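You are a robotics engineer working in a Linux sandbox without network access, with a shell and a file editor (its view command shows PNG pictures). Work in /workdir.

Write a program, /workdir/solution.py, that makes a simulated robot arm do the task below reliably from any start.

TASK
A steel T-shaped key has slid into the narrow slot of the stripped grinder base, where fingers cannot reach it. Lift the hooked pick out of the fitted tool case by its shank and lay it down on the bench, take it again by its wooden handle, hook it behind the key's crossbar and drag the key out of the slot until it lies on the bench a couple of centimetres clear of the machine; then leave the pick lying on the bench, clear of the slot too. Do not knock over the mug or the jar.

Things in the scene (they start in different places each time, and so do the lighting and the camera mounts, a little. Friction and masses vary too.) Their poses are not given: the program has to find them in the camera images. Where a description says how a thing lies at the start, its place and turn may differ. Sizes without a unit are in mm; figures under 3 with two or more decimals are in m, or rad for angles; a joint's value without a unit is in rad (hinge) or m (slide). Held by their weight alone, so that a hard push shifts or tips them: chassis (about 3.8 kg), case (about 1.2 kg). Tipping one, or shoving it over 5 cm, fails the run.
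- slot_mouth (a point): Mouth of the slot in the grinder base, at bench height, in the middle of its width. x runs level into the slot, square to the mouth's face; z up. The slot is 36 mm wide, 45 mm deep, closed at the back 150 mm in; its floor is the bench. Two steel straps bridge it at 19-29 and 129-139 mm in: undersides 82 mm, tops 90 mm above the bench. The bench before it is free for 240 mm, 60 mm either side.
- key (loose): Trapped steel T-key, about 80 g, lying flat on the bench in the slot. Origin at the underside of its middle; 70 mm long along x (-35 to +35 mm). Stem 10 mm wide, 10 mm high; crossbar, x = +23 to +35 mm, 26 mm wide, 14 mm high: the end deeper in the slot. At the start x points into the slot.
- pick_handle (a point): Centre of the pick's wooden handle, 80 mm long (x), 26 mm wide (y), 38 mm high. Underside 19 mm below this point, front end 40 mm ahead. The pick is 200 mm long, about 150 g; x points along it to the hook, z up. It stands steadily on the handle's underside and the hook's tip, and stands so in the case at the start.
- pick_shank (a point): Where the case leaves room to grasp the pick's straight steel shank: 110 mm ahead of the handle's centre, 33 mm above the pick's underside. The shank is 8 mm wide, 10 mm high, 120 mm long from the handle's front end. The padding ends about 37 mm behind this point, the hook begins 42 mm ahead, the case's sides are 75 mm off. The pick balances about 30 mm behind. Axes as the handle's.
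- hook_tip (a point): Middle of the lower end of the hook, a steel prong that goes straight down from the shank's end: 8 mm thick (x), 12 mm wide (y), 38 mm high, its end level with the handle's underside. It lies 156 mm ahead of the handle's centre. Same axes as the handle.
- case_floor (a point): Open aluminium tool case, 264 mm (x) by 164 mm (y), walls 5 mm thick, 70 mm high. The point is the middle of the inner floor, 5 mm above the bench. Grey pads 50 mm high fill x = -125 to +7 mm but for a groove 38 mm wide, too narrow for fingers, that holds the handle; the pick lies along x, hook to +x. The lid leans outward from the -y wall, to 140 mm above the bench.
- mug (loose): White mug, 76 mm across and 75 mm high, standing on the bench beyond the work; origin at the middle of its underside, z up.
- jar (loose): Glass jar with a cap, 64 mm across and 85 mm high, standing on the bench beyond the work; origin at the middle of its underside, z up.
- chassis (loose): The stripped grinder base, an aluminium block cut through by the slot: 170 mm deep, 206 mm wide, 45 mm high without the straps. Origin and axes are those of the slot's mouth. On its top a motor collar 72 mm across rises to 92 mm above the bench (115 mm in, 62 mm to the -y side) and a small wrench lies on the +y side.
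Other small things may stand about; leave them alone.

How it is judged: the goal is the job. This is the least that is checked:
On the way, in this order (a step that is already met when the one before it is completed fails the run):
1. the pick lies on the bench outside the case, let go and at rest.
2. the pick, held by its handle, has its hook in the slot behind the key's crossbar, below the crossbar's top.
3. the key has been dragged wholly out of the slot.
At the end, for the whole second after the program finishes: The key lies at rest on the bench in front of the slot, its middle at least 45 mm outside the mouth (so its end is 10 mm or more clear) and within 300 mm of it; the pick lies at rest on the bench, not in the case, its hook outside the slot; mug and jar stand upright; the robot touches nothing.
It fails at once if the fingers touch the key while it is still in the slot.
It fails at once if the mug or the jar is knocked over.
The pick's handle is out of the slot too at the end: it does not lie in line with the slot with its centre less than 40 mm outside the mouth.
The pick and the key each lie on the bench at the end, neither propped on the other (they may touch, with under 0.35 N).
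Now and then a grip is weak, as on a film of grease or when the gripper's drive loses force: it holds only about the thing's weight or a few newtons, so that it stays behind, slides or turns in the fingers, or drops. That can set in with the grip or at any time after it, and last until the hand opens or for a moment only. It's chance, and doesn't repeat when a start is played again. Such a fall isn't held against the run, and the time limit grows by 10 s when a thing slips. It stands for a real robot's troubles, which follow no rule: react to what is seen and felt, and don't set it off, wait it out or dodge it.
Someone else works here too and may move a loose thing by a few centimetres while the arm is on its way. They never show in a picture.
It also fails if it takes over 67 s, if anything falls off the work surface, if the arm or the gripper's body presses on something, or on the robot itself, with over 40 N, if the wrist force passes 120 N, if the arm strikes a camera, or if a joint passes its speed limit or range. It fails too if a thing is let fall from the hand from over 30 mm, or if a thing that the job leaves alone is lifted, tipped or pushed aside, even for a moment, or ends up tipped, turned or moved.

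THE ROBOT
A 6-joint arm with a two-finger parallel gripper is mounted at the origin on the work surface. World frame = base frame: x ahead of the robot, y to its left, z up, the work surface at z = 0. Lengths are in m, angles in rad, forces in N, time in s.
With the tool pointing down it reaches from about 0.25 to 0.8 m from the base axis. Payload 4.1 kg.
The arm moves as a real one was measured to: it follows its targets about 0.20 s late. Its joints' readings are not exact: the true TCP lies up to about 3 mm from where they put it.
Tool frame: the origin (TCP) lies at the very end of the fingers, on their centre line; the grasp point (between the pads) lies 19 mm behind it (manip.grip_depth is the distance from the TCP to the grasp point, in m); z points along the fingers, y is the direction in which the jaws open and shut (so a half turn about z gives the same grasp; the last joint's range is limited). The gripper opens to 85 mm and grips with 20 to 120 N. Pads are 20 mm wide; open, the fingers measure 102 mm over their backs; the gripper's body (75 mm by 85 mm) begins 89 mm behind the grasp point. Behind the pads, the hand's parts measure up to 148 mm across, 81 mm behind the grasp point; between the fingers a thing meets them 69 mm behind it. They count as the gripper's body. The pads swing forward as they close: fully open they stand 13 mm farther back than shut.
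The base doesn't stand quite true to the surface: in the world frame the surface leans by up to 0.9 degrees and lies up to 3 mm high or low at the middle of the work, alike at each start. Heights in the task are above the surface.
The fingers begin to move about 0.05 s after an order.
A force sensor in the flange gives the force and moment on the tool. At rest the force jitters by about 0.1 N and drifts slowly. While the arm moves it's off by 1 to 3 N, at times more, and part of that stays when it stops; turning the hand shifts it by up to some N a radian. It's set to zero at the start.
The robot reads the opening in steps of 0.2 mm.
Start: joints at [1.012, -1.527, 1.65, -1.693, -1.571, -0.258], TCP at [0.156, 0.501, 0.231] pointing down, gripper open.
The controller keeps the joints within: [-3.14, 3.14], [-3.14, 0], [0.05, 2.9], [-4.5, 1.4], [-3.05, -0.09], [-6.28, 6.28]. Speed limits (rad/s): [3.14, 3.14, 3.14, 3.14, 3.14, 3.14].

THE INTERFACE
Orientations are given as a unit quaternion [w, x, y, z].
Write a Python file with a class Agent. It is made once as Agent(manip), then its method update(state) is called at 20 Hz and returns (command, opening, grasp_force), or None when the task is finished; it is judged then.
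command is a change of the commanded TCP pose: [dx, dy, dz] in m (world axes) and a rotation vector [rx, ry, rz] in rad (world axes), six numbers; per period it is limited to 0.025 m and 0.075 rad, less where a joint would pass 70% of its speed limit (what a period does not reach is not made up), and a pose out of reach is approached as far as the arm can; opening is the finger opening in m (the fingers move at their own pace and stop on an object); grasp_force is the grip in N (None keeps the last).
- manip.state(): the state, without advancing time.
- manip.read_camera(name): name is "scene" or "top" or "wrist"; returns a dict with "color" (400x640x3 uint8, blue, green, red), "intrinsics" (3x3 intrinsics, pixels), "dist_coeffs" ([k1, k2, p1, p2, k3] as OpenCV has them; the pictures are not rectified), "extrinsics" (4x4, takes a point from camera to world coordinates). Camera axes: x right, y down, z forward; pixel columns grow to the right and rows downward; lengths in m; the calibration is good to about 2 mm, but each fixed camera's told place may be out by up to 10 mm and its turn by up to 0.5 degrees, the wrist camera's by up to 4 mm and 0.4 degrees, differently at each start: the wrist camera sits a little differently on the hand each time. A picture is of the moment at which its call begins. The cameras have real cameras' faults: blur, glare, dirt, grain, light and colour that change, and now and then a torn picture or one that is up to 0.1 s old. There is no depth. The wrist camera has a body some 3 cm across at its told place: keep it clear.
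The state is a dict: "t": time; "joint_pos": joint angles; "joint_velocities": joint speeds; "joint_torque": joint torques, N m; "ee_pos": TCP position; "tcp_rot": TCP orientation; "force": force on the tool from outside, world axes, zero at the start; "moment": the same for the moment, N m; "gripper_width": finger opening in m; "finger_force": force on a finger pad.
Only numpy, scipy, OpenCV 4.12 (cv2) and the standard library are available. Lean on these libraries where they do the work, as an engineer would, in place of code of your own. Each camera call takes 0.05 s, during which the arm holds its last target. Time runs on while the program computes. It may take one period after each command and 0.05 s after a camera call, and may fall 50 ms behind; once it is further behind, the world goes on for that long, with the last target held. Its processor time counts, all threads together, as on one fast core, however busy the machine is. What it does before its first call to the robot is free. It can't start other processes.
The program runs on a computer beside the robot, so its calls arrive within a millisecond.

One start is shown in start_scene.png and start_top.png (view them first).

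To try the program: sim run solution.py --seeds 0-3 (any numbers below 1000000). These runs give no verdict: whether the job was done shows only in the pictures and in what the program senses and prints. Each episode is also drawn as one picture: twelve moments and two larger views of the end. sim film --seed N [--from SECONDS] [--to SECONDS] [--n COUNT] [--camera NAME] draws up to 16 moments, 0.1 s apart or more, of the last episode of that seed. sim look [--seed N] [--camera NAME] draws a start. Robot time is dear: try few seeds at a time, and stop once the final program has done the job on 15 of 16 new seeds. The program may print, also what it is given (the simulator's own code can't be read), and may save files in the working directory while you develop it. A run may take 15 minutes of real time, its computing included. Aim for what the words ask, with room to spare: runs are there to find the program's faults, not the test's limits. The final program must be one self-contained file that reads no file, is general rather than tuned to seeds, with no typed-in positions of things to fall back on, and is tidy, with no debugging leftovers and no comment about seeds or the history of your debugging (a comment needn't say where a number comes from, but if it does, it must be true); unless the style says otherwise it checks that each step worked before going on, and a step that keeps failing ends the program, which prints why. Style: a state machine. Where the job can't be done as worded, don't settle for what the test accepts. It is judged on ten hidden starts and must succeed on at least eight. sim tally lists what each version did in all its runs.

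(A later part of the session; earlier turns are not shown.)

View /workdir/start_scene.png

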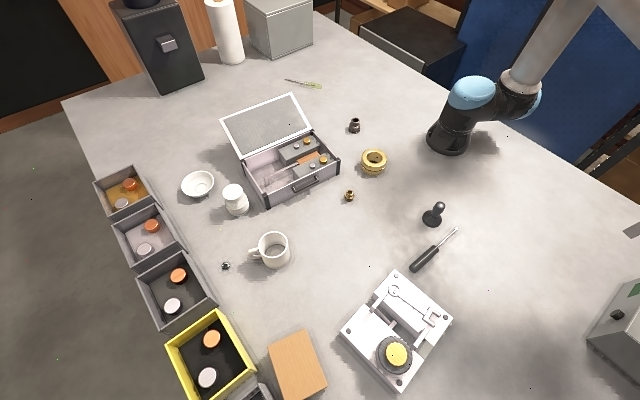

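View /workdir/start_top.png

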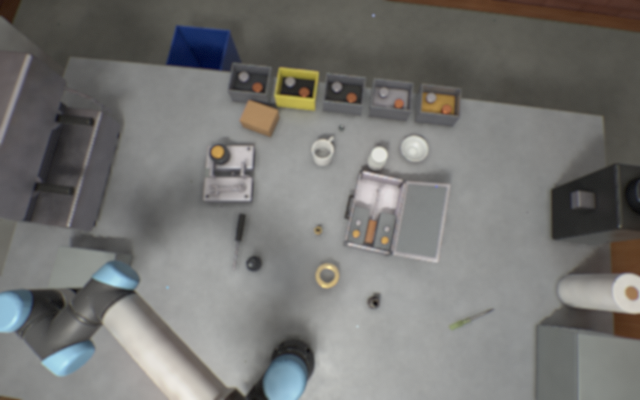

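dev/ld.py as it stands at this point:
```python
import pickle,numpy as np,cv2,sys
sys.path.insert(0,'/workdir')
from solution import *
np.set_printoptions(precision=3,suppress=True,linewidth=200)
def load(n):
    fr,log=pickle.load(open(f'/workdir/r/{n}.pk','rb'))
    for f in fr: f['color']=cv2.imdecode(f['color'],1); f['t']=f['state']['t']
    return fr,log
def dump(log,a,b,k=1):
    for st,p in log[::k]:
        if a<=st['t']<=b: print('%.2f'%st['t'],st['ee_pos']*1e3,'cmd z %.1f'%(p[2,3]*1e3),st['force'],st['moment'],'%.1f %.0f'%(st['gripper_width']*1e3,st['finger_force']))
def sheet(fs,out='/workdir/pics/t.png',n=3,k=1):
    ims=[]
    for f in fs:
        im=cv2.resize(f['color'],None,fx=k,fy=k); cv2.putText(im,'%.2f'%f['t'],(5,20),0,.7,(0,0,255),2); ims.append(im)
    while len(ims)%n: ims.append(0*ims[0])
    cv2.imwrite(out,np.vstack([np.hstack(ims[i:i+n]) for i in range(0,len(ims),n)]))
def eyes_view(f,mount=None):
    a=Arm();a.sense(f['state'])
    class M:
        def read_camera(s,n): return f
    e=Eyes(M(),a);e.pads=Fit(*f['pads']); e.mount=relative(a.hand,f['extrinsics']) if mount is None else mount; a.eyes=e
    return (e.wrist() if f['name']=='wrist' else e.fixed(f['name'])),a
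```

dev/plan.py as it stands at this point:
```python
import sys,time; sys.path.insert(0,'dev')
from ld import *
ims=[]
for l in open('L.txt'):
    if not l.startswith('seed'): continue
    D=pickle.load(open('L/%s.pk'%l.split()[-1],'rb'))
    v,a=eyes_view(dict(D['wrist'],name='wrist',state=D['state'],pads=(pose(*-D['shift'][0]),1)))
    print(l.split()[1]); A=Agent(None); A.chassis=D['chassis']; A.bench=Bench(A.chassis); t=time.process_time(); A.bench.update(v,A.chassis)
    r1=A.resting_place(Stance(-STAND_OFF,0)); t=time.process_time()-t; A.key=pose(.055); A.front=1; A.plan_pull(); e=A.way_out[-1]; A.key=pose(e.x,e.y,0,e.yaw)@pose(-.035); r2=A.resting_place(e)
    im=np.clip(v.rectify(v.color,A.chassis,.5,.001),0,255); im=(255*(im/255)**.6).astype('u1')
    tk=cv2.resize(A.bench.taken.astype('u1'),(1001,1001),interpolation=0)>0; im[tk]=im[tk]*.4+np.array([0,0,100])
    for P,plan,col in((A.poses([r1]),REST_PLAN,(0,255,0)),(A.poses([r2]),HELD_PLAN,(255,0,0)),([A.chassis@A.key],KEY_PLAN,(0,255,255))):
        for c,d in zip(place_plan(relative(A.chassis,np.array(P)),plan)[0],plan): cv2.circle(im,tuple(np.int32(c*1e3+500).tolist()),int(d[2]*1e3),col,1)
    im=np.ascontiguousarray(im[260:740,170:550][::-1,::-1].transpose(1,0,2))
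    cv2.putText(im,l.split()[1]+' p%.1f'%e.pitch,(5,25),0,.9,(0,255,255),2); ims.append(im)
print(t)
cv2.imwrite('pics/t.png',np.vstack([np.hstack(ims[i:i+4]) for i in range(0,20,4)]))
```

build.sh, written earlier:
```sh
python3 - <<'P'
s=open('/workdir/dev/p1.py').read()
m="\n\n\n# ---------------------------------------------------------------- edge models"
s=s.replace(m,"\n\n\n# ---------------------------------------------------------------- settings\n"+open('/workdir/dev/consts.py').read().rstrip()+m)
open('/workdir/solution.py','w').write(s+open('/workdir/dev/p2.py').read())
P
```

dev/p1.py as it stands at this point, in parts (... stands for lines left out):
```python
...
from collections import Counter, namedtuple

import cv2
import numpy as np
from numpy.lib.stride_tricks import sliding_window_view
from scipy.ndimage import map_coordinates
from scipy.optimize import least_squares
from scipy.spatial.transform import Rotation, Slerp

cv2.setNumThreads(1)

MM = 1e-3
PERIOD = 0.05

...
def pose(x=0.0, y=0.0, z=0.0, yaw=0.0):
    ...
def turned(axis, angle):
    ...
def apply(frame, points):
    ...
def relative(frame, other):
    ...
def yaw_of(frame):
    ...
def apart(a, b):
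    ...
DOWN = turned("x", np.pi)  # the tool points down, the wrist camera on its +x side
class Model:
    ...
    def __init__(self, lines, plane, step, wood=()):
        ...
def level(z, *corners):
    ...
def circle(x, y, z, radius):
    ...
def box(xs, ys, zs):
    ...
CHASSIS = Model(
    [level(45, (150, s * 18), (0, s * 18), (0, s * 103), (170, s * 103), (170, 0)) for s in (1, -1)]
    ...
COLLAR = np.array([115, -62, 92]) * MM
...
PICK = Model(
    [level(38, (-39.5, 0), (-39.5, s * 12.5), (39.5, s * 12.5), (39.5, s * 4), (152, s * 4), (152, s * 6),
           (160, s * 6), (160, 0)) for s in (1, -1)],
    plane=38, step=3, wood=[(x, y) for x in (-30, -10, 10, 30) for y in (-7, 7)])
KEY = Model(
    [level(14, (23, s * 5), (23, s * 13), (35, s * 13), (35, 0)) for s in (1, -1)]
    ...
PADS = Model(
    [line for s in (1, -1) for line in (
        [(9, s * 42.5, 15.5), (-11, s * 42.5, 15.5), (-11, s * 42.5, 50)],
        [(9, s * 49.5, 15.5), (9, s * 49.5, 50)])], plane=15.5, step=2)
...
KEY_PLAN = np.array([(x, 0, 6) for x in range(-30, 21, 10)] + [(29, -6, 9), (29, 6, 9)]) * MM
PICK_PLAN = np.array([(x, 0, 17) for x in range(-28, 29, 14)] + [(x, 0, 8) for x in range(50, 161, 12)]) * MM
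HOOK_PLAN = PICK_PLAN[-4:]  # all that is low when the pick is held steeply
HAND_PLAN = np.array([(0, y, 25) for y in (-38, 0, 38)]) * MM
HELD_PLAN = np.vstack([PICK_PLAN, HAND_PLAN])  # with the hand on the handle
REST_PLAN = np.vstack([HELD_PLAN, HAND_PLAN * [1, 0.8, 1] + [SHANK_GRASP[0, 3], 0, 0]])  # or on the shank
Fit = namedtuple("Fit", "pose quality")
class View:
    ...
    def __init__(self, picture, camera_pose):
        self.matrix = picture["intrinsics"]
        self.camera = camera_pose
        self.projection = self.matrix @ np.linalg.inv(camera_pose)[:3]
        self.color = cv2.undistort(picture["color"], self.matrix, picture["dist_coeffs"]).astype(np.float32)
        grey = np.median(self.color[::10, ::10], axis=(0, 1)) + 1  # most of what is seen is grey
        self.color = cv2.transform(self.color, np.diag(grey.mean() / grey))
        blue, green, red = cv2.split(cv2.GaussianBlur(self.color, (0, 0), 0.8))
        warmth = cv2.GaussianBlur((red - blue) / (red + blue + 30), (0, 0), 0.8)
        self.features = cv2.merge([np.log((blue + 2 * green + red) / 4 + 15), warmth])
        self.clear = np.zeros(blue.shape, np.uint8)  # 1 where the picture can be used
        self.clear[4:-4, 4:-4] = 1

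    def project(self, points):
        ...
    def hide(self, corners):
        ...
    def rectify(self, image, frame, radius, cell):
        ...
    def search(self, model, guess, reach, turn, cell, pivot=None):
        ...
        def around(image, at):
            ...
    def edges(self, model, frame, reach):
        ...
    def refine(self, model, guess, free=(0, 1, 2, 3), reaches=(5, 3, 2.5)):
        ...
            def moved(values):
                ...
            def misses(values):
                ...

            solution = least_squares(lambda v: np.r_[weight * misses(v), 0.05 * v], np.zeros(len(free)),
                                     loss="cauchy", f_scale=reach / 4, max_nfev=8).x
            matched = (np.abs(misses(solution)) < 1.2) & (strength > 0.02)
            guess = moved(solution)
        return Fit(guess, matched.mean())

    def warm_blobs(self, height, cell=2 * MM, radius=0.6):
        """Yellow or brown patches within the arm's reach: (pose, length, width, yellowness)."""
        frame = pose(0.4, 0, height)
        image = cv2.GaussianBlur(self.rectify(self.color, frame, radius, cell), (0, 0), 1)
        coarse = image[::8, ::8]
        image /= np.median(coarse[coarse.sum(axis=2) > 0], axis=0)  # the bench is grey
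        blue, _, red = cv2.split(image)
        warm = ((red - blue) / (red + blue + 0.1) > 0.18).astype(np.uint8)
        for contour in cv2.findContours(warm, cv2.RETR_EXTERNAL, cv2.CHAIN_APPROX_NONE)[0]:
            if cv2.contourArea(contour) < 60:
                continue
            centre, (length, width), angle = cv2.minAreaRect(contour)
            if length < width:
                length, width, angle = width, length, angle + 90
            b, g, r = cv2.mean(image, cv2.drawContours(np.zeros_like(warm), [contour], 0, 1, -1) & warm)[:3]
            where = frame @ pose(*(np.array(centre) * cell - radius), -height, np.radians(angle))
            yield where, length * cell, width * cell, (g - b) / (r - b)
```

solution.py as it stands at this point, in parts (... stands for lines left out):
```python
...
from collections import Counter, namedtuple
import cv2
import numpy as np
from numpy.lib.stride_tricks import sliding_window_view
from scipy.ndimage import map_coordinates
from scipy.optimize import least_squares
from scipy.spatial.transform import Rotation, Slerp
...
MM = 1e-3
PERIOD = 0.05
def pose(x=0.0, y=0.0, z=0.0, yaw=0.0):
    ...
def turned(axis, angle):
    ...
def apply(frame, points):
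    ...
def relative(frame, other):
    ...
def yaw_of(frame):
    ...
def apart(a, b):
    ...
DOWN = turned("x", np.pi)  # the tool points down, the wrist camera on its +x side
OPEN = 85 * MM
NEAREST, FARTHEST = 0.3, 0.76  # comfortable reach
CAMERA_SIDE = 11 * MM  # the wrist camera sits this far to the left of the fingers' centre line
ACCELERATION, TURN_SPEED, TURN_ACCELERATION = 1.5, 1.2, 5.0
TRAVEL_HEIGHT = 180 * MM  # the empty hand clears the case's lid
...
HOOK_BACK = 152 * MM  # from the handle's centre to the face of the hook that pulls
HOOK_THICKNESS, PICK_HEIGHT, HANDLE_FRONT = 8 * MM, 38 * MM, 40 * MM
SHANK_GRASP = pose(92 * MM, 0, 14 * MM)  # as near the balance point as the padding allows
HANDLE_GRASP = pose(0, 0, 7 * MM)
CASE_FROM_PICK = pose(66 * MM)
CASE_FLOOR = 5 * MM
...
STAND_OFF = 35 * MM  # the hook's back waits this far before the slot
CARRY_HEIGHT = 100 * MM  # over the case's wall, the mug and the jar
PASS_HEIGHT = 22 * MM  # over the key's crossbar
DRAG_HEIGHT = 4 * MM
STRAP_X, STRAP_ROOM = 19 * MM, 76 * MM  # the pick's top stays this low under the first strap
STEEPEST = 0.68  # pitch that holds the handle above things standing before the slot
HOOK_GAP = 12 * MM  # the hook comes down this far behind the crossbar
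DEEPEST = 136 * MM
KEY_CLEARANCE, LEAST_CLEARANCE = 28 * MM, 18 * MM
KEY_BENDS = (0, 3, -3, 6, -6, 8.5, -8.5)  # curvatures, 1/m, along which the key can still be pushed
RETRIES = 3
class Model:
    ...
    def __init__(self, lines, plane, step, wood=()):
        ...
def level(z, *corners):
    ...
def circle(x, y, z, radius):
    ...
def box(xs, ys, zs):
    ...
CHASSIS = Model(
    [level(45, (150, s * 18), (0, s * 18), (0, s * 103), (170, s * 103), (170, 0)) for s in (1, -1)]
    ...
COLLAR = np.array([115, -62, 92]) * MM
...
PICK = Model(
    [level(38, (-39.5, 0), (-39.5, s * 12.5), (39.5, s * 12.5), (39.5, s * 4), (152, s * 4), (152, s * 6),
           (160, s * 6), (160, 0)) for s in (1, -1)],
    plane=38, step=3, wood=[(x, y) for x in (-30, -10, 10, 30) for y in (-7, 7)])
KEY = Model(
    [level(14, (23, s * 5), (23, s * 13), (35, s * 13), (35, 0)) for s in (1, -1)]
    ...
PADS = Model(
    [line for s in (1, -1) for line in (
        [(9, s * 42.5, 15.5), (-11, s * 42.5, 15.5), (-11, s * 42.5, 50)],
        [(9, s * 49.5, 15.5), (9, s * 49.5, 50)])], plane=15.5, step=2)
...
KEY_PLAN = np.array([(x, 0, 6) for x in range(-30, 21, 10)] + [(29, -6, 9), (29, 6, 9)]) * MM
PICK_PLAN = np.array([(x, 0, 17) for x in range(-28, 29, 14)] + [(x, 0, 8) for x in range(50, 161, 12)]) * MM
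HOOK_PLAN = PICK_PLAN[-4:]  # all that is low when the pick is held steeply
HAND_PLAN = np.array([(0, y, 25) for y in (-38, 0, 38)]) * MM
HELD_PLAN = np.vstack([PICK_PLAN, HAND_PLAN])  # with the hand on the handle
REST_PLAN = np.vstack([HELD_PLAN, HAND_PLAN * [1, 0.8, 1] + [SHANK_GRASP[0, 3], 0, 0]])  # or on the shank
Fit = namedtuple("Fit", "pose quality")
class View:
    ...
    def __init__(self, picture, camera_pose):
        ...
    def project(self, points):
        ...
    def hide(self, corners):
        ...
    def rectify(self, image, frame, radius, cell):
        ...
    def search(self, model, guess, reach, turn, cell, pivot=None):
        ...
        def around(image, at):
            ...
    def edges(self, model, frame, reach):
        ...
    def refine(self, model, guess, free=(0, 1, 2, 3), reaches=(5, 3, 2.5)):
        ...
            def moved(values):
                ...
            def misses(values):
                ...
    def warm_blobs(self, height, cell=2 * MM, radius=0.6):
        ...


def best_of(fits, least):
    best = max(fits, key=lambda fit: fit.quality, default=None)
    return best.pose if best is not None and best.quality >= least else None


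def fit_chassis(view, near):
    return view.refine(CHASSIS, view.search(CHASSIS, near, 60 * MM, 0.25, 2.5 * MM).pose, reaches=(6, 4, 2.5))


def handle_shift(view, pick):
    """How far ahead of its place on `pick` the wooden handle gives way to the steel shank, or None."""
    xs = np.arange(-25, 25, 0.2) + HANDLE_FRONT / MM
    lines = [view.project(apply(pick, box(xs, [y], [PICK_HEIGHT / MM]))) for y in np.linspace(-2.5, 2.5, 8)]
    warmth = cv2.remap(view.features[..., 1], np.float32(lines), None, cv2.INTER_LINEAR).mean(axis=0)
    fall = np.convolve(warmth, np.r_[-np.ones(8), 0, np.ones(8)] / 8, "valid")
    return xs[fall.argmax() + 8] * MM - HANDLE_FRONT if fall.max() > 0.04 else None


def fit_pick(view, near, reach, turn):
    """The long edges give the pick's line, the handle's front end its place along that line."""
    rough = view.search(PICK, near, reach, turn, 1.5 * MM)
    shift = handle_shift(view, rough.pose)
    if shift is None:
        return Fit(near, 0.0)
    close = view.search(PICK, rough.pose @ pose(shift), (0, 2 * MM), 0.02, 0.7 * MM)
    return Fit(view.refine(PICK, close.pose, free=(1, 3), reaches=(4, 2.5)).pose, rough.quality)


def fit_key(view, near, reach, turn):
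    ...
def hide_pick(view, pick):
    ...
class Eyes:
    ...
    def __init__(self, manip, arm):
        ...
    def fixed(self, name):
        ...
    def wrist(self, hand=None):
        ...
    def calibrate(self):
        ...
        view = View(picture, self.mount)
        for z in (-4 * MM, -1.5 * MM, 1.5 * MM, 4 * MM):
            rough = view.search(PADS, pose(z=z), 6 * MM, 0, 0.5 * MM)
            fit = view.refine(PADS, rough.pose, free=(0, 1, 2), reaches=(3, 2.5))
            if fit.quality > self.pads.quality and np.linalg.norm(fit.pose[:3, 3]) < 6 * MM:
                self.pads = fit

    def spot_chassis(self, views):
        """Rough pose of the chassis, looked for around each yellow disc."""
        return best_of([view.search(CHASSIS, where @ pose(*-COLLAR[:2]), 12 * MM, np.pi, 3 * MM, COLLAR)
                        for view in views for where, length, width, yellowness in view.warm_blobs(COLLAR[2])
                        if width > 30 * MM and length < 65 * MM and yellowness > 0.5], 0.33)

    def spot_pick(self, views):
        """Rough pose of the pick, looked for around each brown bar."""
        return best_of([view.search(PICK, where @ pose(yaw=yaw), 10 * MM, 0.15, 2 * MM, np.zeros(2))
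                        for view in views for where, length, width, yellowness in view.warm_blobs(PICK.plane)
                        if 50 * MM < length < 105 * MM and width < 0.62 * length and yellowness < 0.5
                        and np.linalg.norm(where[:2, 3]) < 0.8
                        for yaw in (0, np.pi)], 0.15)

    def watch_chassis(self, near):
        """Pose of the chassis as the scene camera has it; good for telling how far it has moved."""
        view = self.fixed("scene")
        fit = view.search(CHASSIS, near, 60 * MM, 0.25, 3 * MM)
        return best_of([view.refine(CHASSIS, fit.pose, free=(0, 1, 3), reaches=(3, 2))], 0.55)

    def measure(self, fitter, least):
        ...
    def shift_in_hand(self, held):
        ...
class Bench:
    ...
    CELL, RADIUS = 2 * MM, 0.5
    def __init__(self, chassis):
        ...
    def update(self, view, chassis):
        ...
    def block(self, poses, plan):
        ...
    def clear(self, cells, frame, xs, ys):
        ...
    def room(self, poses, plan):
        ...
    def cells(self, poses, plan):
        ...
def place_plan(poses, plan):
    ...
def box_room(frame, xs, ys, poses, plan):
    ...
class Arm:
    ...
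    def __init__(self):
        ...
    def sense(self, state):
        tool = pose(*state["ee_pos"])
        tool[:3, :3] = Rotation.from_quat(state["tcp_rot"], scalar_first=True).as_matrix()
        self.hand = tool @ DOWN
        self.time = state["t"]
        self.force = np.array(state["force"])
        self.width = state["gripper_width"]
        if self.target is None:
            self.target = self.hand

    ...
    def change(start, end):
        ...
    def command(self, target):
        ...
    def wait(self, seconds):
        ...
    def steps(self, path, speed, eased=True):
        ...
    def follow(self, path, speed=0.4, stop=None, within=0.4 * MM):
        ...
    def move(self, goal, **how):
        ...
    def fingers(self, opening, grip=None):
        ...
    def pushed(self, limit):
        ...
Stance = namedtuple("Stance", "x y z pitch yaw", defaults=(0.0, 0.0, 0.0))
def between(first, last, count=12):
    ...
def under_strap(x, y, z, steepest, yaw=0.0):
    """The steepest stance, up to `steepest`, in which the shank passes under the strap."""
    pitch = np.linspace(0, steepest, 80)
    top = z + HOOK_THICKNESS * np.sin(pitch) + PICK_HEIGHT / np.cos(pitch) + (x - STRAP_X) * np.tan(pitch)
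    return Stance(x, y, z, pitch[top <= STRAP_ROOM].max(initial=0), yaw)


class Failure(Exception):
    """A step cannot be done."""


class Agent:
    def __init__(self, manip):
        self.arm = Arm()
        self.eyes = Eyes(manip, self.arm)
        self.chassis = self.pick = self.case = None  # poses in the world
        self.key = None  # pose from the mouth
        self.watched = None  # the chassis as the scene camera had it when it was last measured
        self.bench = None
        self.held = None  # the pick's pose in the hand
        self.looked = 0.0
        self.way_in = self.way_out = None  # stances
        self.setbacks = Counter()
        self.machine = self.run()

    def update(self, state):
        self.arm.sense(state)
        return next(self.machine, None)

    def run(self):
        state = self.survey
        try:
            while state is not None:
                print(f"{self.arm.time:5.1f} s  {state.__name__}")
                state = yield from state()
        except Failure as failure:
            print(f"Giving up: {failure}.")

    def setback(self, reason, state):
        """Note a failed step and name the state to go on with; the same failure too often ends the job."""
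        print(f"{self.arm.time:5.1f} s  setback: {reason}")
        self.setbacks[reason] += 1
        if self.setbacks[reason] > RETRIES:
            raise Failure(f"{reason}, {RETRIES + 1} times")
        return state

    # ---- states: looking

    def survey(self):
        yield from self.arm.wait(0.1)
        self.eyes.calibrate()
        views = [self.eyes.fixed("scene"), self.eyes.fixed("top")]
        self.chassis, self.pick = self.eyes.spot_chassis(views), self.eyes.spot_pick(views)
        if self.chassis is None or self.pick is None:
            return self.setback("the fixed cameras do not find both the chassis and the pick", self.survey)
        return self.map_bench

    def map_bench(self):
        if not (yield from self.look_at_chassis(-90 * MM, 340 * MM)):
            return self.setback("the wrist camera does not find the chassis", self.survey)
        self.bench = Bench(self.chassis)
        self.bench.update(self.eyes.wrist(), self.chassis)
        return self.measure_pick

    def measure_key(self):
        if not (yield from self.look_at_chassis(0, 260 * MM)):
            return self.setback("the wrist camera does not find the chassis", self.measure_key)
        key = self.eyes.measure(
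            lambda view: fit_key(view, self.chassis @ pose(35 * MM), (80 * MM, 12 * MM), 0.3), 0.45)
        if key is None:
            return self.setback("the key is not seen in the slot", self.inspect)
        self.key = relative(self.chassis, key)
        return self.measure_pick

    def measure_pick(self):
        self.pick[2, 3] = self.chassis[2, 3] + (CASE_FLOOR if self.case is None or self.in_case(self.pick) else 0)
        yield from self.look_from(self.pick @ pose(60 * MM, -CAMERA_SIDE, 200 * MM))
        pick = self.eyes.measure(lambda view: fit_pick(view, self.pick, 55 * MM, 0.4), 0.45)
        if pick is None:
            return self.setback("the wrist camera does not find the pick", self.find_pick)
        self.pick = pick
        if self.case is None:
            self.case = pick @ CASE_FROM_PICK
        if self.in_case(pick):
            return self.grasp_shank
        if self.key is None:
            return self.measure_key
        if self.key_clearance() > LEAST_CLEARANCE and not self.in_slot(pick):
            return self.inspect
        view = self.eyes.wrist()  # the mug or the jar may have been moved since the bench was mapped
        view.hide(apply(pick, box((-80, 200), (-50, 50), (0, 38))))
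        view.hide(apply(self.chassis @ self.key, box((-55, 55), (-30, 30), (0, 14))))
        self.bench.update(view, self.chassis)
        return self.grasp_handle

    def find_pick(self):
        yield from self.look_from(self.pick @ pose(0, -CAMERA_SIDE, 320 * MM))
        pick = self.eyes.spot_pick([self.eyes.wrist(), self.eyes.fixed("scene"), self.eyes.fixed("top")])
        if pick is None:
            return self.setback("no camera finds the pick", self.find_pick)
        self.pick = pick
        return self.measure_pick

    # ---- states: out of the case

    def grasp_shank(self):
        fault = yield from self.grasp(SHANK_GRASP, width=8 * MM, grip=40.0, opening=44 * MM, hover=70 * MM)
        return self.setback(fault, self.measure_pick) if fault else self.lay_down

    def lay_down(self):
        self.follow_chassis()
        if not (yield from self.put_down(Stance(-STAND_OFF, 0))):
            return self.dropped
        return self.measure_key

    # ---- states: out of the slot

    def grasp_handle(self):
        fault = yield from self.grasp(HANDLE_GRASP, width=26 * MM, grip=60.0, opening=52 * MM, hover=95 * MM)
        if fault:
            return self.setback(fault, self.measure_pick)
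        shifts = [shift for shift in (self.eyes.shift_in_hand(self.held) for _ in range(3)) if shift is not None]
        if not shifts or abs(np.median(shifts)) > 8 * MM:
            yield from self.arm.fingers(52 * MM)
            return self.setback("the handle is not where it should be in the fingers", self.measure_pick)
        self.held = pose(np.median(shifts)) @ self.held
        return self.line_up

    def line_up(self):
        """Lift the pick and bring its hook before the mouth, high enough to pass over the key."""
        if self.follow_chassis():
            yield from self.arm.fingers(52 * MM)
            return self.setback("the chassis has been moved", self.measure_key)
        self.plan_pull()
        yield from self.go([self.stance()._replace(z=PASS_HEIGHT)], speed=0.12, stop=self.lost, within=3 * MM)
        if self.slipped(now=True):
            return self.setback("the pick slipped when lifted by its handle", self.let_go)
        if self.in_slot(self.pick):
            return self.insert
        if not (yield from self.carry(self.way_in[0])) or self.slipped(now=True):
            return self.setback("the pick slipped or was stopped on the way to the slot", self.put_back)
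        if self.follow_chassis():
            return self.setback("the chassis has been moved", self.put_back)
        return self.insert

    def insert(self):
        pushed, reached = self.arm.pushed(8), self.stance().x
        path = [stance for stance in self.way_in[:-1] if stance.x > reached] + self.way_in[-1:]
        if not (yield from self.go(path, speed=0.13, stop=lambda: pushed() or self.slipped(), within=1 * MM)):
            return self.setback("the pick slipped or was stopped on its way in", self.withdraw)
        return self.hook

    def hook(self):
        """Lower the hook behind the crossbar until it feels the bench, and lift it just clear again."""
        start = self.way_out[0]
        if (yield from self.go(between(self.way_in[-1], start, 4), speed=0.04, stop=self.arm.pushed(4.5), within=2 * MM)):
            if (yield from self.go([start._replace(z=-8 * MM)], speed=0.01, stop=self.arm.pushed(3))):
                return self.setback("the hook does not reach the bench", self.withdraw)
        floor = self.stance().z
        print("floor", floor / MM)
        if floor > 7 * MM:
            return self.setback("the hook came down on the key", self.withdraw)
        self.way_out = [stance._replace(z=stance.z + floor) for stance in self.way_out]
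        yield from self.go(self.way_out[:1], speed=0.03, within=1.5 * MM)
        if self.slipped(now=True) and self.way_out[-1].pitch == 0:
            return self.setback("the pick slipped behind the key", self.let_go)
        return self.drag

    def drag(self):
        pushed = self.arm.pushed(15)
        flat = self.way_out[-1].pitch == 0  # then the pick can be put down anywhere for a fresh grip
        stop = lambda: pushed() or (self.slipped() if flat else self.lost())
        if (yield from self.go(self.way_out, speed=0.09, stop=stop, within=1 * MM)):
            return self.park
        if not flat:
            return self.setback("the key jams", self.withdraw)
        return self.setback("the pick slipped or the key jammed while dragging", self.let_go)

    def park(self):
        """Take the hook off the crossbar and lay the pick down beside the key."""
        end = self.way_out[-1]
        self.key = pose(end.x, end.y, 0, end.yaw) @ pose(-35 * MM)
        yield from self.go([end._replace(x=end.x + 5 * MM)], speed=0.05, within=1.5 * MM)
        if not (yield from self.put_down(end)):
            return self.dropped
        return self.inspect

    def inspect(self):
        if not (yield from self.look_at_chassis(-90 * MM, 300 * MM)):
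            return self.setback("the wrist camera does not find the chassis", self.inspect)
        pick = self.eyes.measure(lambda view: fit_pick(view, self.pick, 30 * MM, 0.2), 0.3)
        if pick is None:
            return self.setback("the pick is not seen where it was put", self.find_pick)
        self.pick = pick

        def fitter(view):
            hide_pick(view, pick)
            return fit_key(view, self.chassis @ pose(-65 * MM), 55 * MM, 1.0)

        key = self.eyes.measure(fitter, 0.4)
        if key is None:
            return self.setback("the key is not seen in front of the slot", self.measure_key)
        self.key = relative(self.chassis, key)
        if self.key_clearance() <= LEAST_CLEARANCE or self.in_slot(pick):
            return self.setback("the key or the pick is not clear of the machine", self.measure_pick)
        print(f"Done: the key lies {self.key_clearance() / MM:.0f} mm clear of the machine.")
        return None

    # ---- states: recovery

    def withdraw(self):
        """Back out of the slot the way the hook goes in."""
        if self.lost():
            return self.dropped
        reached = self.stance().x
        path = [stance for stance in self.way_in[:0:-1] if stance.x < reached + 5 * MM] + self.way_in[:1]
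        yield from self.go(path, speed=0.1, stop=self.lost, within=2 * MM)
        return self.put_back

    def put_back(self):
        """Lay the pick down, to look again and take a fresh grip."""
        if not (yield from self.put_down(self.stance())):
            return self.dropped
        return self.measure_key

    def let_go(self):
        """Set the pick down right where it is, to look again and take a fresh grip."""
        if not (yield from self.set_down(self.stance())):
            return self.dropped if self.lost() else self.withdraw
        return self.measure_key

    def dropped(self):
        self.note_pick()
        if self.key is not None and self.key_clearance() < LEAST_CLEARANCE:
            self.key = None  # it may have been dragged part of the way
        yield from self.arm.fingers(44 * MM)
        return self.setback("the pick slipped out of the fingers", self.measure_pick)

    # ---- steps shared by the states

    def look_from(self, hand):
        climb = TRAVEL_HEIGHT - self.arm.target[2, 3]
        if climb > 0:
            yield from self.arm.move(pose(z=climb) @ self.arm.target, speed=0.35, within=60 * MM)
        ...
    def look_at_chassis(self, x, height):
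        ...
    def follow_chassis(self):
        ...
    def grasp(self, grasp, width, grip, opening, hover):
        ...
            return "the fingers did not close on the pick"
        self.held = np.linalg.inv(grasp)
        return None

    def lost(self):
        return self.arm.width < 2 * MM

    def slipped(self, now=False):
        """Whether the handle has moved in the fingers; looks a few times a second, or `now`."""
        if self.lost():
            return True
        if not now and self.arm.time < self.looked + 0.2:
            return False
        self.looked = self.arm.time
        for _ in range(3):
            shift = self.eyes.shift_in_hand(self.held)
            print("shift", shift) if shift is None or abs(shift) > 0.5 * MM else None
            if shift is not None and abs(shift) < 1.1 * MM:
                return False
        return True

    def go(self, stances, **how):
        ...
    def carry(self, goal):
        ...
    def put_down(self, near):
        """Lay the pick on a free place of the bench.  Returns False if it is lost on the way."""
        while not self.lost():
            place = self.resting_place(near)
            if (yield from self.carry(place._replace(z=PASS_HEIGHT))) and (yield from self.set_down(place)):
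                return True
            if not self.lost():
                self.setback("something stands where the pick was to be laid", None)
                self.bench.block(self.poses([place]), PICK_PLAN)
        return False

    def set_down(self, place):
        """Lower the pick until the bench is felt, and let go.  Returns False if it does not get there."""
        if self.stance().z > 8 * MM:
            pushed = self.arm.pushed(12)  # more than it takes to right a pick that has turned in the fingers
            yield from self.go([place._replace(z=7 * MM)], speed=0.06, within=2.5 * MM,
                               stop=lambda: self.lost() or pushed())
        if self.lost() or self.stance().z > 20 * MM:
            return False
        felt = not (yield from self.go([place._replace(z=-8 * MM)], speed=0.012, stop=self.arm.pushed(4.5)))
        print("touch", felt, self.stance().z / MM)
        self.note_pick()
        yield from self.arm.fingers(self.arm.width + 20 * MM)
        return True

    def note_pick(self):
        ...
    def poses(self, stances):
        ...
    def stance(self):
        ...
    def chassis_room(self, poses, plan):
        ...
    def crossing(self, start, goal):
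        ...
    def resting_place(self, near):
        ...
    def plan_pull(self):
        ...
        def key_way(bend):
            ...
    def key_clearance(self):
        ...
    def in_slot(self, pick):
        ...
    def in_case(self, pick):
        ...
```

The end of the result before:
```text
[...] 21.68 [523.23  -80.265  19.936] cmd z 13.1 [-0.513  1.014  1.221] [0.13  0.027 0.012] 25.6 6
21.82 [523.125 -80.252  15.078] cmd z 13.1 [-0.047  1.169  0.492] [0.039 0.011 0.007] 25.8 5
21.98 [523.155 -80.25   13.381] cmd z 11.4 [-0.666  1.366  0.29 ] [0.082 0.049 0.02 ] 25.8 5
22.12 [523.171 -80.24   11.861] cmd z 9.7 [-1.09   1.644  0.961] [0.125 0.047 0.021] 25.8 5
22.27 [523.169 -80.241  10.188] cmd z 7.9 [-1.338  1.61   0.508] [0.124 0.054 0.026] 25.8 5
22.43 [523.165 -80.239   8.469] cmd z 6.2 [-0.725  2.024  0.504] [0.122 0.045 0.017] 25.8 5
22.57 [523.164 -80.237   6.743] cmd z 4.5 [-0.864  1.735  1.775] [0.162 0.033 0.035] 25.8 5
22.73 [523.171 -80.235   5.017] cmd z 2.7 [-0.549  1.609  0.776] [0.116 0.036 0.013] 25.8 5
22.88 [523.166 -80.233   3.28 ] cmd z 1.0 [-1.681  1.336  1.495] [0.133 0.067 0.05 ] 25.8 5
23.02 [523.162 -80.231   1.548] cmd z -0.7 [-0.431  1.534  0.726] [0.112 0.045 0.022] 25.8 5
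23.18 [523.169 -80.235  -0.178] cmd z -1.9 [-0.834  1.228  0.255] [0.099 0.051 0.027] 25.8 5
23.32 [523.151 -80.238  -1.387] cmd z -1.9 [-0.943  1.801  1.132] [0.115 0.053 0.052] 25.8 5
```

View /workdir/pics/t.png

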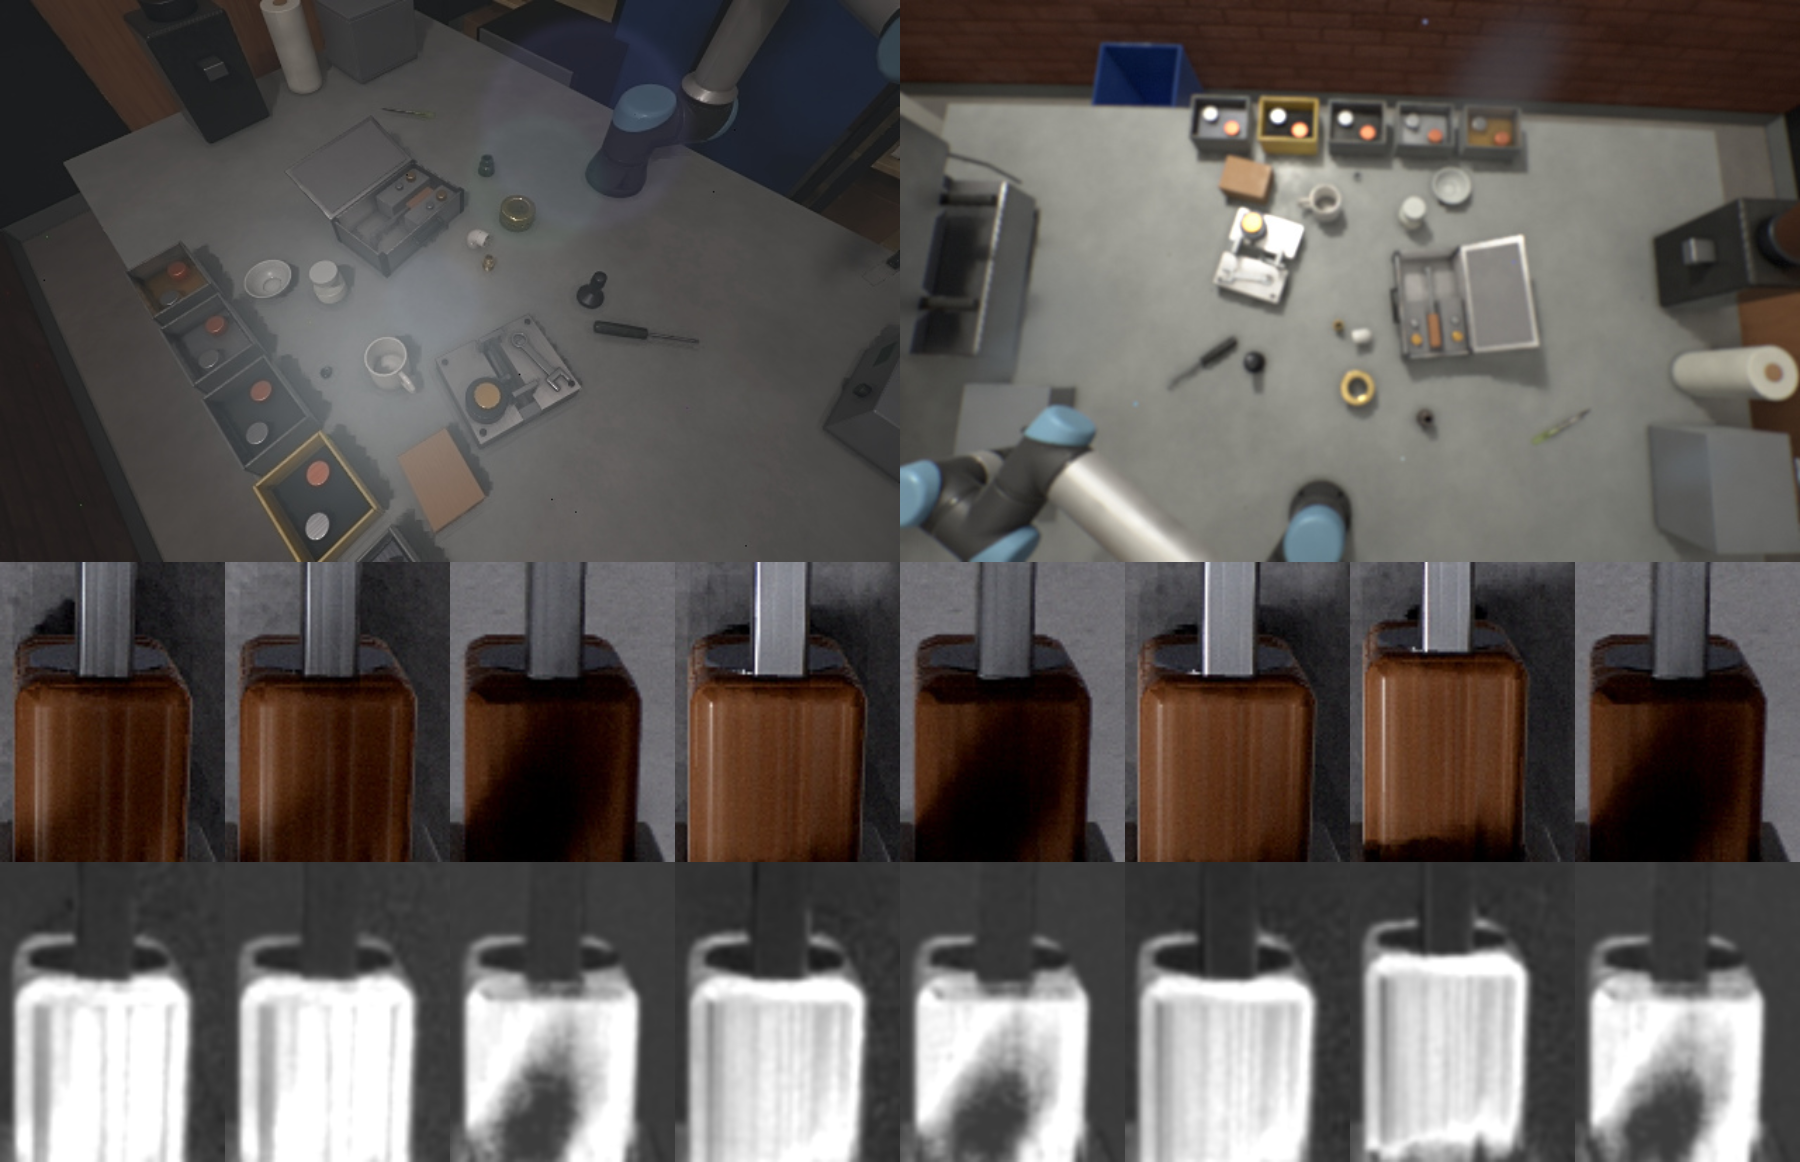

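```bash
cd /workdir; cat > dev/ed.py <<'E'
def edit(fn,pairs):
    s=open(fn).read()
    for a,b in pairs:
        if isinstance(a,tuple):
            i=s.index(a[0]); j=s.index(a[1],i); s=s[:i]+b+s[j:]
        else:
            assert a in s, a
            s=s.replace(a,b)
    open(fn,'w').write(s)
E
python3 - <<'E'
import sys; sys.path.insert(0,'dev')
from ed import edit
edit('dev/p1.py',[
(("        self.color = cv2.undistort","        blue, green, red"),'''        black, grey = np.percentile(picture["color"][4::8, 4::8], (0.5, 50), axis=(0, 1))
        # Take off the haze of glare, and the light's tint: most of what is seen is grey.
        gain = np.diag(grey.mean() / np.maximum(grey - black.min(), 10))
        color = cv2.undistort(picture["color"], self.matrix, picture["dist_coeffs"]).astype(np.float32)
        self.color = cv2.transform(np.maximum(color - np.float32(black.min()), 0), gain)
'''),
(("        warm = ((red - blue)","            if cv2.contourArea"),'''        warmth = (red - blue) / (red + blue + 0.1)
        for contour in cv2.findContours(np.uint8(warmth > least), cv2.RETR_EXTERNAL, cv2.CHAIN_APPROX_NONE)[0]:
'''),
("            b, g, r = cv2.mean(image, cv2.drawContours(np.zeros_like(warm), [contour], 0, 1, -1) & warm)[:3]\n",
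 "            b, g, r = cv2.mean(image, cv2.drawContours(np.zeros(red.shape, np.uint8), [contour], 0, 1, -1))[:3]\n"),
("(g - b) / (r - b)","(g - b) / max(r - b, 0.01)"),
("def warm_blobs(self, height, cell","def warm_blobs(self, height, least, cell"),
])
edit('dev/p2.py',[
(("    fall = np.convolve(warmth","def fit_pick"),'''    fall = np.convolve(warmth, np.r_[-np.ones(5), 0, np.ones(5)] / 5, "valid")
    # Shade on the handle's bevel can split the step in two; the foremost part is the handle's end.
    steps = find_peaks(fall, height=max(0.03, 0.25 * fall.max()))[0]
    return xs[steps[-1] + 5] * MM - HANDLE_FRONT if len(steps) else None


'''),
(("    def spot_chassis","    def watch_chassis"),''),
("def fit_chassis(",'''def spot_chassis(views):
    """Rough pose of the chassis, looked for around each yellow disc, then around each paler one."""
    fits = []
    for least in (0.18, 0.1, 0.05):
        fits += [view.search(CHASSIS, where @ pose(*-COLLAR[:2]), 15 * MM, np.pi, 3 * MM, COLLAR)
                 for view in views for where, length, width, yellowness in view.warm_blobs(COLLAR[2], least)
                 if width > 28 * MM and length < 70 * MM and yellowness > 0.47]
        if best_of(fits, 0.45) is not None:
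            break
    return best_of(fits, 0.33)


def spot_pick(views):
    """Rough pose of the pick, looked for around each brown bar, then around each paler one."""
    fits = []
    for least in (0.18, 0.12, 0.07):
        fits += [view.search(PICK, where @ pose(yaw=yaw), 10 * MM, 0.15, 2 * MM, np.zeros(2))
                 for view in views for where, length, width, yellowness in view.warm_blobs(PICK.plane, least)
                 if 50 * MM < length < 105 * MM and width < 0.62 * length and yellowness < 0.5
                 and np.linalg.norm(where[:2, 3]) < 0.8
                 for yaw in (0, np.pi)]
        if best_of(fits, 0.3) is not None:
            break
    return best_of(fits, 0.15)


def fit_chassis('''),
(("    def survey(self)","    def map_bench"),'''    def survey(self):
        yield from self.arm.wait(0.1)
        self.eyes.calibrate()
        views = [self.eyes.fixed("scene"), self.eyes.fixed("top")]
        self.chassis, self.pick = spot_chassis(views), spot_pick(views)
        for bearing in (0.7, 0.0, -0.7):  # if they miss something, the wrist camera sweeps the bench
            if self.chassis is None or self.pick is None:
                yield from self.look_from(pose(yaw=bearing) @ pose(FARTHEST - 0.2, 0, 0.35))
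                views.append(self.eyes.wrist())
                self.chassis, self.pick = spot_chassis(views), spot_pick(views)
        if self.chassis is None or self.pick is None:
            raise Failure(f"no camera finds the {'chassis' if self.chassis is None else 'pick'}")
        return self.map_bench

'''),
("self.eyes.spot_pick(","spot_pick("),
("""        self.width = state["gripper_width"]
""","""        self.width, self.squeeze = state["gripper_width"], state["finger_force"]
"""),
("""return self.setback(fault, self.measure_pick) if fault else self.lay_down
""","""return self.setback(fault, self.measure_pick) if fault else self.lift_out

    def lift_out(self):
        up = self.stance()._replace(z=CARRY_HEIGHT)
        if not (yield from self.go([up], speed=0.2, stop=self.loose, within=8 * MM)) or self.hangs():
            return self.setback("the pick slipped when lifted by its shank", self.let_go)
        return self.lay_down
"""),
(("    def slipped(self","        if not now"),'''    def loose(self):
        return self.lost() or self.arm.squeeze < 0.6 * self.arm.grip

    def hangs(self):
        """Whether the pick, held by its shank, no longer shows where it would if it were level."""
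        for _ in range(2):
            view = self.eyes.wrist(np.eye(4))
            fit = view.refine(PICK, view.search(PICK, self.held, (4 * MM, 2 * MM), 0, 0.7 * MM).pose, (1,), (3,))
            print("hangs", fit.quality)
            if fit.quality > 0.5:
                return False
        return True

    def slipped(self, now=False):
        """Whether the grip on the handle has given way; looks a few times a second, or `now`."""
        if self.loose():
            return True
'''),
("speed=0.12, stop=self.lost, within=3 * MM)","speed=0.12, stop=self.loose, within=3 * MM)"),
(("    def put_back(self)","    # ---- steps shared"),'''    def put_back(self):
        """Lay the pick on a free place, to look again and take a fresh grip."""
        if not (yield from self.put_down(self.stance())):
            return self.dropped
        return self.measure_key

    def let_go(self):
        """Set the pick down right where it is, to look again and take a fresh grip."""
        if not (yield from self.set_down(self.stance())):
            return self.dropped
        return self.measure_key if self.in_slot(self.pick) else self.measure_pick

    def dropped(self):
        self.note_pick()
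        yield from self.arm.fingers(44 * MM)
        return self.setback("the pick fell out of the fingers", self.measure_pick)

'''),
("""        pushed, reached = self.arm.pushed(8), self.stance().x
""","""        self.key = None  # it is measured anew if the pull has to be repeated
        pushed, reached = self.arm.pushed(8), self.stance().x
"""),
(("            if (yield from self.carry(place._replace","        felt ="),'''            arrived = yield from self.carry(place._replace(z=PASS_HEIGHT))
            # A pick that has sunk in the fingers meets the bench a little early.
            if arrived or (self.stance().z < 32 * MM and np.allclose(self.stance()[:2], place[:2], atol=3 * MM)):
                return (yield from self.set_down(place))
            if not self.lost():
                self.setback("something stands where the pick was to be laid", None)
                self.bench.block(self.poses([place]), PICK_PLAN)
        return False

    def set_down(self, place):
        """Lower the pick until the bench is felt, and let go.  Returns False if it is lost before."""
        if self.stance().z > 9 * MM:
            pushed = self.arm.pushed(12)  # more than it takes to right a pick that has turned in the fingers
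            yield from self.go([place._replace(z=8 * MM)], speed=0.05, within=2.5 * MM,
                               stop=lambda: self.lost() or pushed())
        if self.lost():
            return False
'''),
("[place._replace(z=-8 * MM)], speed=0.012","[place._replace(z=-6 * MM)], speed=0.012"),
])
edit('dev/p1.py',[("from scipy.spatial","from scipy.signal import find_peaks\nfrom scipy.spatial")])
E
sh dev/build.sh; python3 - <<'E'
import sys,glob,time; sys.path.insert(0,'dev')
from ld import *
for fn in sorted(glob.glob('r/*.pk')):
    n=fn[2:-3]; fr,log=load(n)
    if fr[0]['color'] is None: continue
    V=[View(f,f['extrinsics']) for f in fr[1:3]]; t=time.process_time()
    R=[spot_chassis(V[:1]),spot_chassis(V[1:]),spot_pick(V[:1]),spot_pick(V[1:])]
    print(n,[None if p is None else (p[:2,3].round(2).tolist(),round(yaw_of(p),1).item()) for p in R],round(time.process_time()-t,2))
    w=[f for f in fr if f['name']=='wrist']; mount=eyes_view(w[0])[1].eyes.mount; o=[]
    for f in w:
        if .02<f['state']['gripper_width']<.027:
            v,a=eyes_view(f,mount); r=a.eyes.shift_in_hand(f['held']); o.append(r and round(r*1e3,1))
    print('   ',*o)
for fn in glob.glob('L/*.pk'):
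    D=pickle.load(open(fn,'rb')); V=[View(D[n],D[n]['extrinsics']) for n in('scene','top')]
    print([None if p is None else np.round(apart(p,q),3).tolist() for p,q in((spot_pick(V[:1]),D['pick']),(spot_pick(V[1:]),D['pick']),(spot_chassis(V[:1]),D['chassis']),(spot_chassis(V[1:]),D['chassis']))])
E
python3 dev/plan.py | paste - - - - | cut -f1,2,3
```

```text
290582 [([0.6, 0.03], 1.6), ([0.61, 0.02], 1.6), ([0.45, -0.35], 0.2), ([0.45, -0.36], 0.1)] 0.96
    -0.0 -0.0 -0.0 4.4 4.6 4.6 -0.0 -0.0 -0.0 -0.0 -0.0 -0.0 -0.2 -0.2 -0.0 -0.0 -0.0 -0.0 -0.0 -0.0
294884 [([0.69, 0.01], 1.3), ([0.68, 0.01], 1.3), ([0.46, -0.32], 0.3), ([0.46, -0.33], 0.3)] 0.76
    0.6 0.6 0.6 -0.0 -0.2 -0.2 -0.2 -0.2 -0.2 -0.2 -0.2 -0.0 -0.0 -0.0 -0.0 -0.0
296065 [([0.6, 0.29], 1.8), ([0.59, 0.3], 1.7), ([0.46, -0.22], -0.0), ([0.45, -0.21], -0.1)] 0.81
    -1.0 -1.0 -1.0 -0.2 -0.4 -0.4 -0.4 -0.4 -0.4 -0.2 -0.2 -0.2 -0.2 -0.2 -0.2
297414 [([0.52, 0.12], 1.3), ([0.53, 0.12], 1.3), ([0.41, -0.38], 0.1), ([0.42, -0.39], 0.1)] 0.73
    0.6 0.6 0.6 -0.0 -0.2 -0.2 -0.2 -0.2 -0.2 -0.2 -0.0 -0.2 -0.2 -0.2 -0.2 0.4 0.4 0.4 -0.0 -0.0 -0.2 -0.2 -0.2 -0.0 -0.0 -0.0 -0.0 -0.0 0.4 0.4 0.4 -0.0 -0.0 -0.2 -0.2 -0.2 -0.0 -0.0 -0.0 -0.2 -0.0
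297592 [([0.54, 0.11], 1.5), ([0.54, 0.1], 1.5), ([0.34, -0.38], 0.0), ([0.35, -0.38], 0.2)] 1.27
    1.2 1.2 1.2 -0.0 -0.2 -0.2 -0.2 1.2 1.2 1.2 0.2 -0.0 -0.2 -0.0 1.2 1.2 1.2 3.6 3.6 3.6 1.2 1.2 1.2 -0.0 -0.2 -0.2 -0.2 1.2 1.2 1.2 -0.0 -0.2 -0.2 -0.2
301742 [([0.45, 0.09], 1.3), ([0.46, 0.1], 1.3), None, ([0.37, -0.39], -0.2)] 0.99
    -0.6 -0.6 -0.6 -0.2 -0.4 -0.4 -0.4 -0.4 -0.4 -0.4 -0.4 -0.2 -0.2 -0.2 -0.2
304485 [([0.5, 0.27], 1.3), ([0.51, 0.26], 1.3), ([0.37, -0.2], -0.1), ([0.38, -0.21], -0.0)] 0.72
    1.0 1.0 1.0 0.2 -0.0 -0.0 -0.0 -0.0 -0.0 -0.0 -0.0 -0.0 -0.0 -0.0 -0.0 -0.0 0.2
307464 [([0.4, 0.21], 1.3), ([0.4, 0.22], 1.3), ([0.41, -0.47], 0.2), ([0.4, -0.45], 0.2)] 1.41
    0.8 0.8 0.8 -0.0 -0.0 -0.0 -0.0 -0.0 -0.0 0.2 0.2 -0.0 0.2 0.2 0.2 0.2
313668 [([0.56, 0.23], 1.3), ([0.56, 0.23], 1.3), ([0.36, -0.34], -0.1), ([0.37, -0.31], -0.1)] 1.11
    1.0 1.0 1.0 -0.0 -0.0 -0.0 -0.0 -0.0 -0.0 -0.0 -0.0 -0.0 -0.0 -0.0 -0.0 -0.2 -0.0 -0.0 -0.0 -0.0 -0.0 -0.0 -0.0 -0.0 -0.0 -0.0
324488 [([0.6, 0.09], 1.3), ([0.61, 0.11], 1.3), ([0.44, -0.27], 0.1), ([0.45, -0.26], 0.1)] 1.09
   
325989 [([0.58, 0.03], 1.3), ([0.58, 0.03], 1.3), ([0.32, -0.31], 0.1), ([0.32, -0.32], 0.0)] 1.01
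    0.6 0.6 0.6 -0.0 0.2 0.2 0.2 0.2 0.2 0.2 0.2 0.2 0.2 0.2 0.2 0.4 0.4 0.4 -0.0 0.4 0.4 0.2 0.2 0.4 0.4 0.4 0.4 0.4 0.6 0.6 0.6 -0.0 0.2 0.2 0.2 0.2 0.2 0.2 0.2 0.2 0.2
[[0.0, 0.005], [0.022, 0.094], [0.009, 0.017], [0.013, 0.006]]
[[0.002, 0.0], [0.005, 0.142], [0.004, 0.017], [0.002, 0.006]]
[[0.021, 0.041], [0.002, 0.018], [0.011, 0.009], [0.008, 0.02]]
[[1.025, 1.142], [0.001, 0.013], [0.005, 0.011], [0.002, 0.001]]
[[0.001, 0.005], [0.009, 0.156], [0.005, 0.006], [0.006, 0.039]]
[[0.011, 0.029], [0.001, 0.0], [0.01, 0.008], [0.006, 0.004]]
[[0.017, 0.056], [0.002, 0.054], [0.009, 0.018], [0.01, 0.024]]
[[0.0, 0.003], [0.003, 0.023], [0.002, 0.012], [0.008, 0.0]]
[[0.001, 0.0], [0.018, 0.094], [0.006, 0.008], [0.012, 0.003]]
[[0.0, 0.0], [0.013, 0.262], [0.002, 0.003], [0.006, 0.003]]
[None, [0.002, 0.075], [0.006, 0.016], [0.002, 0.016]]
[[0.003, 0.056], [0.0, 0.0], [0.005, 0.001], [0.008, 0.013]]
[[0.001, 0.005], [0.011, 0.033], [0.008, 0.003], [0.007, 0.015]]
[[0.001, 0.0], [0.004, 0.021], [0.006, 0.006], [0.009, 0.017]]
[None, [0.002, 0.115], [0.001, 0.009], [0.014, 0.001]]
[[0.002, 0.011], [0.017, 0.054], [0.011, 0.0], [0.018, 0.012]]
[[0.009, 0.036], [0.0, 0.005], [0.008, 0.014], [0.008, 0.008]]
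[[0.026, 0.067], [0.0, 0.002], [0.007, 0.006], [0.012, 0.005]]
[[0.009, 0.025], [0.001, 0.0], [0.01, 0.017], [0.006, 0.006]]
[[0.002, 0.003], [0.012, 0.011], [0.005, 0.007], [0.005, 0.004]]
0:		
Traceback (most recent call last):
  File "/workdir/dev/plan.py", line 9, in <module>
    r1=A.resting_place(Stance(-STAND_OFF,0)); t=time.process_time()-t; A.key=pose(.055); A.front=1; A.plan_pull(); e=A.way_out[-1]; A.key=pose(e.x,e.y,0,e.yaw)@pose(-.035); r2=A.resting_place(e)
  File "/workdir/solution.py", line 988, in resting_place
    plan = REST_PLAN if self.held[0, 3] < -HANDLE_FRONT else HELD_PLAN  # held by the shank, or the handle
                        ~~~~~~~~~^^^^^^
TypeError: 'NoneType' object is not subscriptable
```

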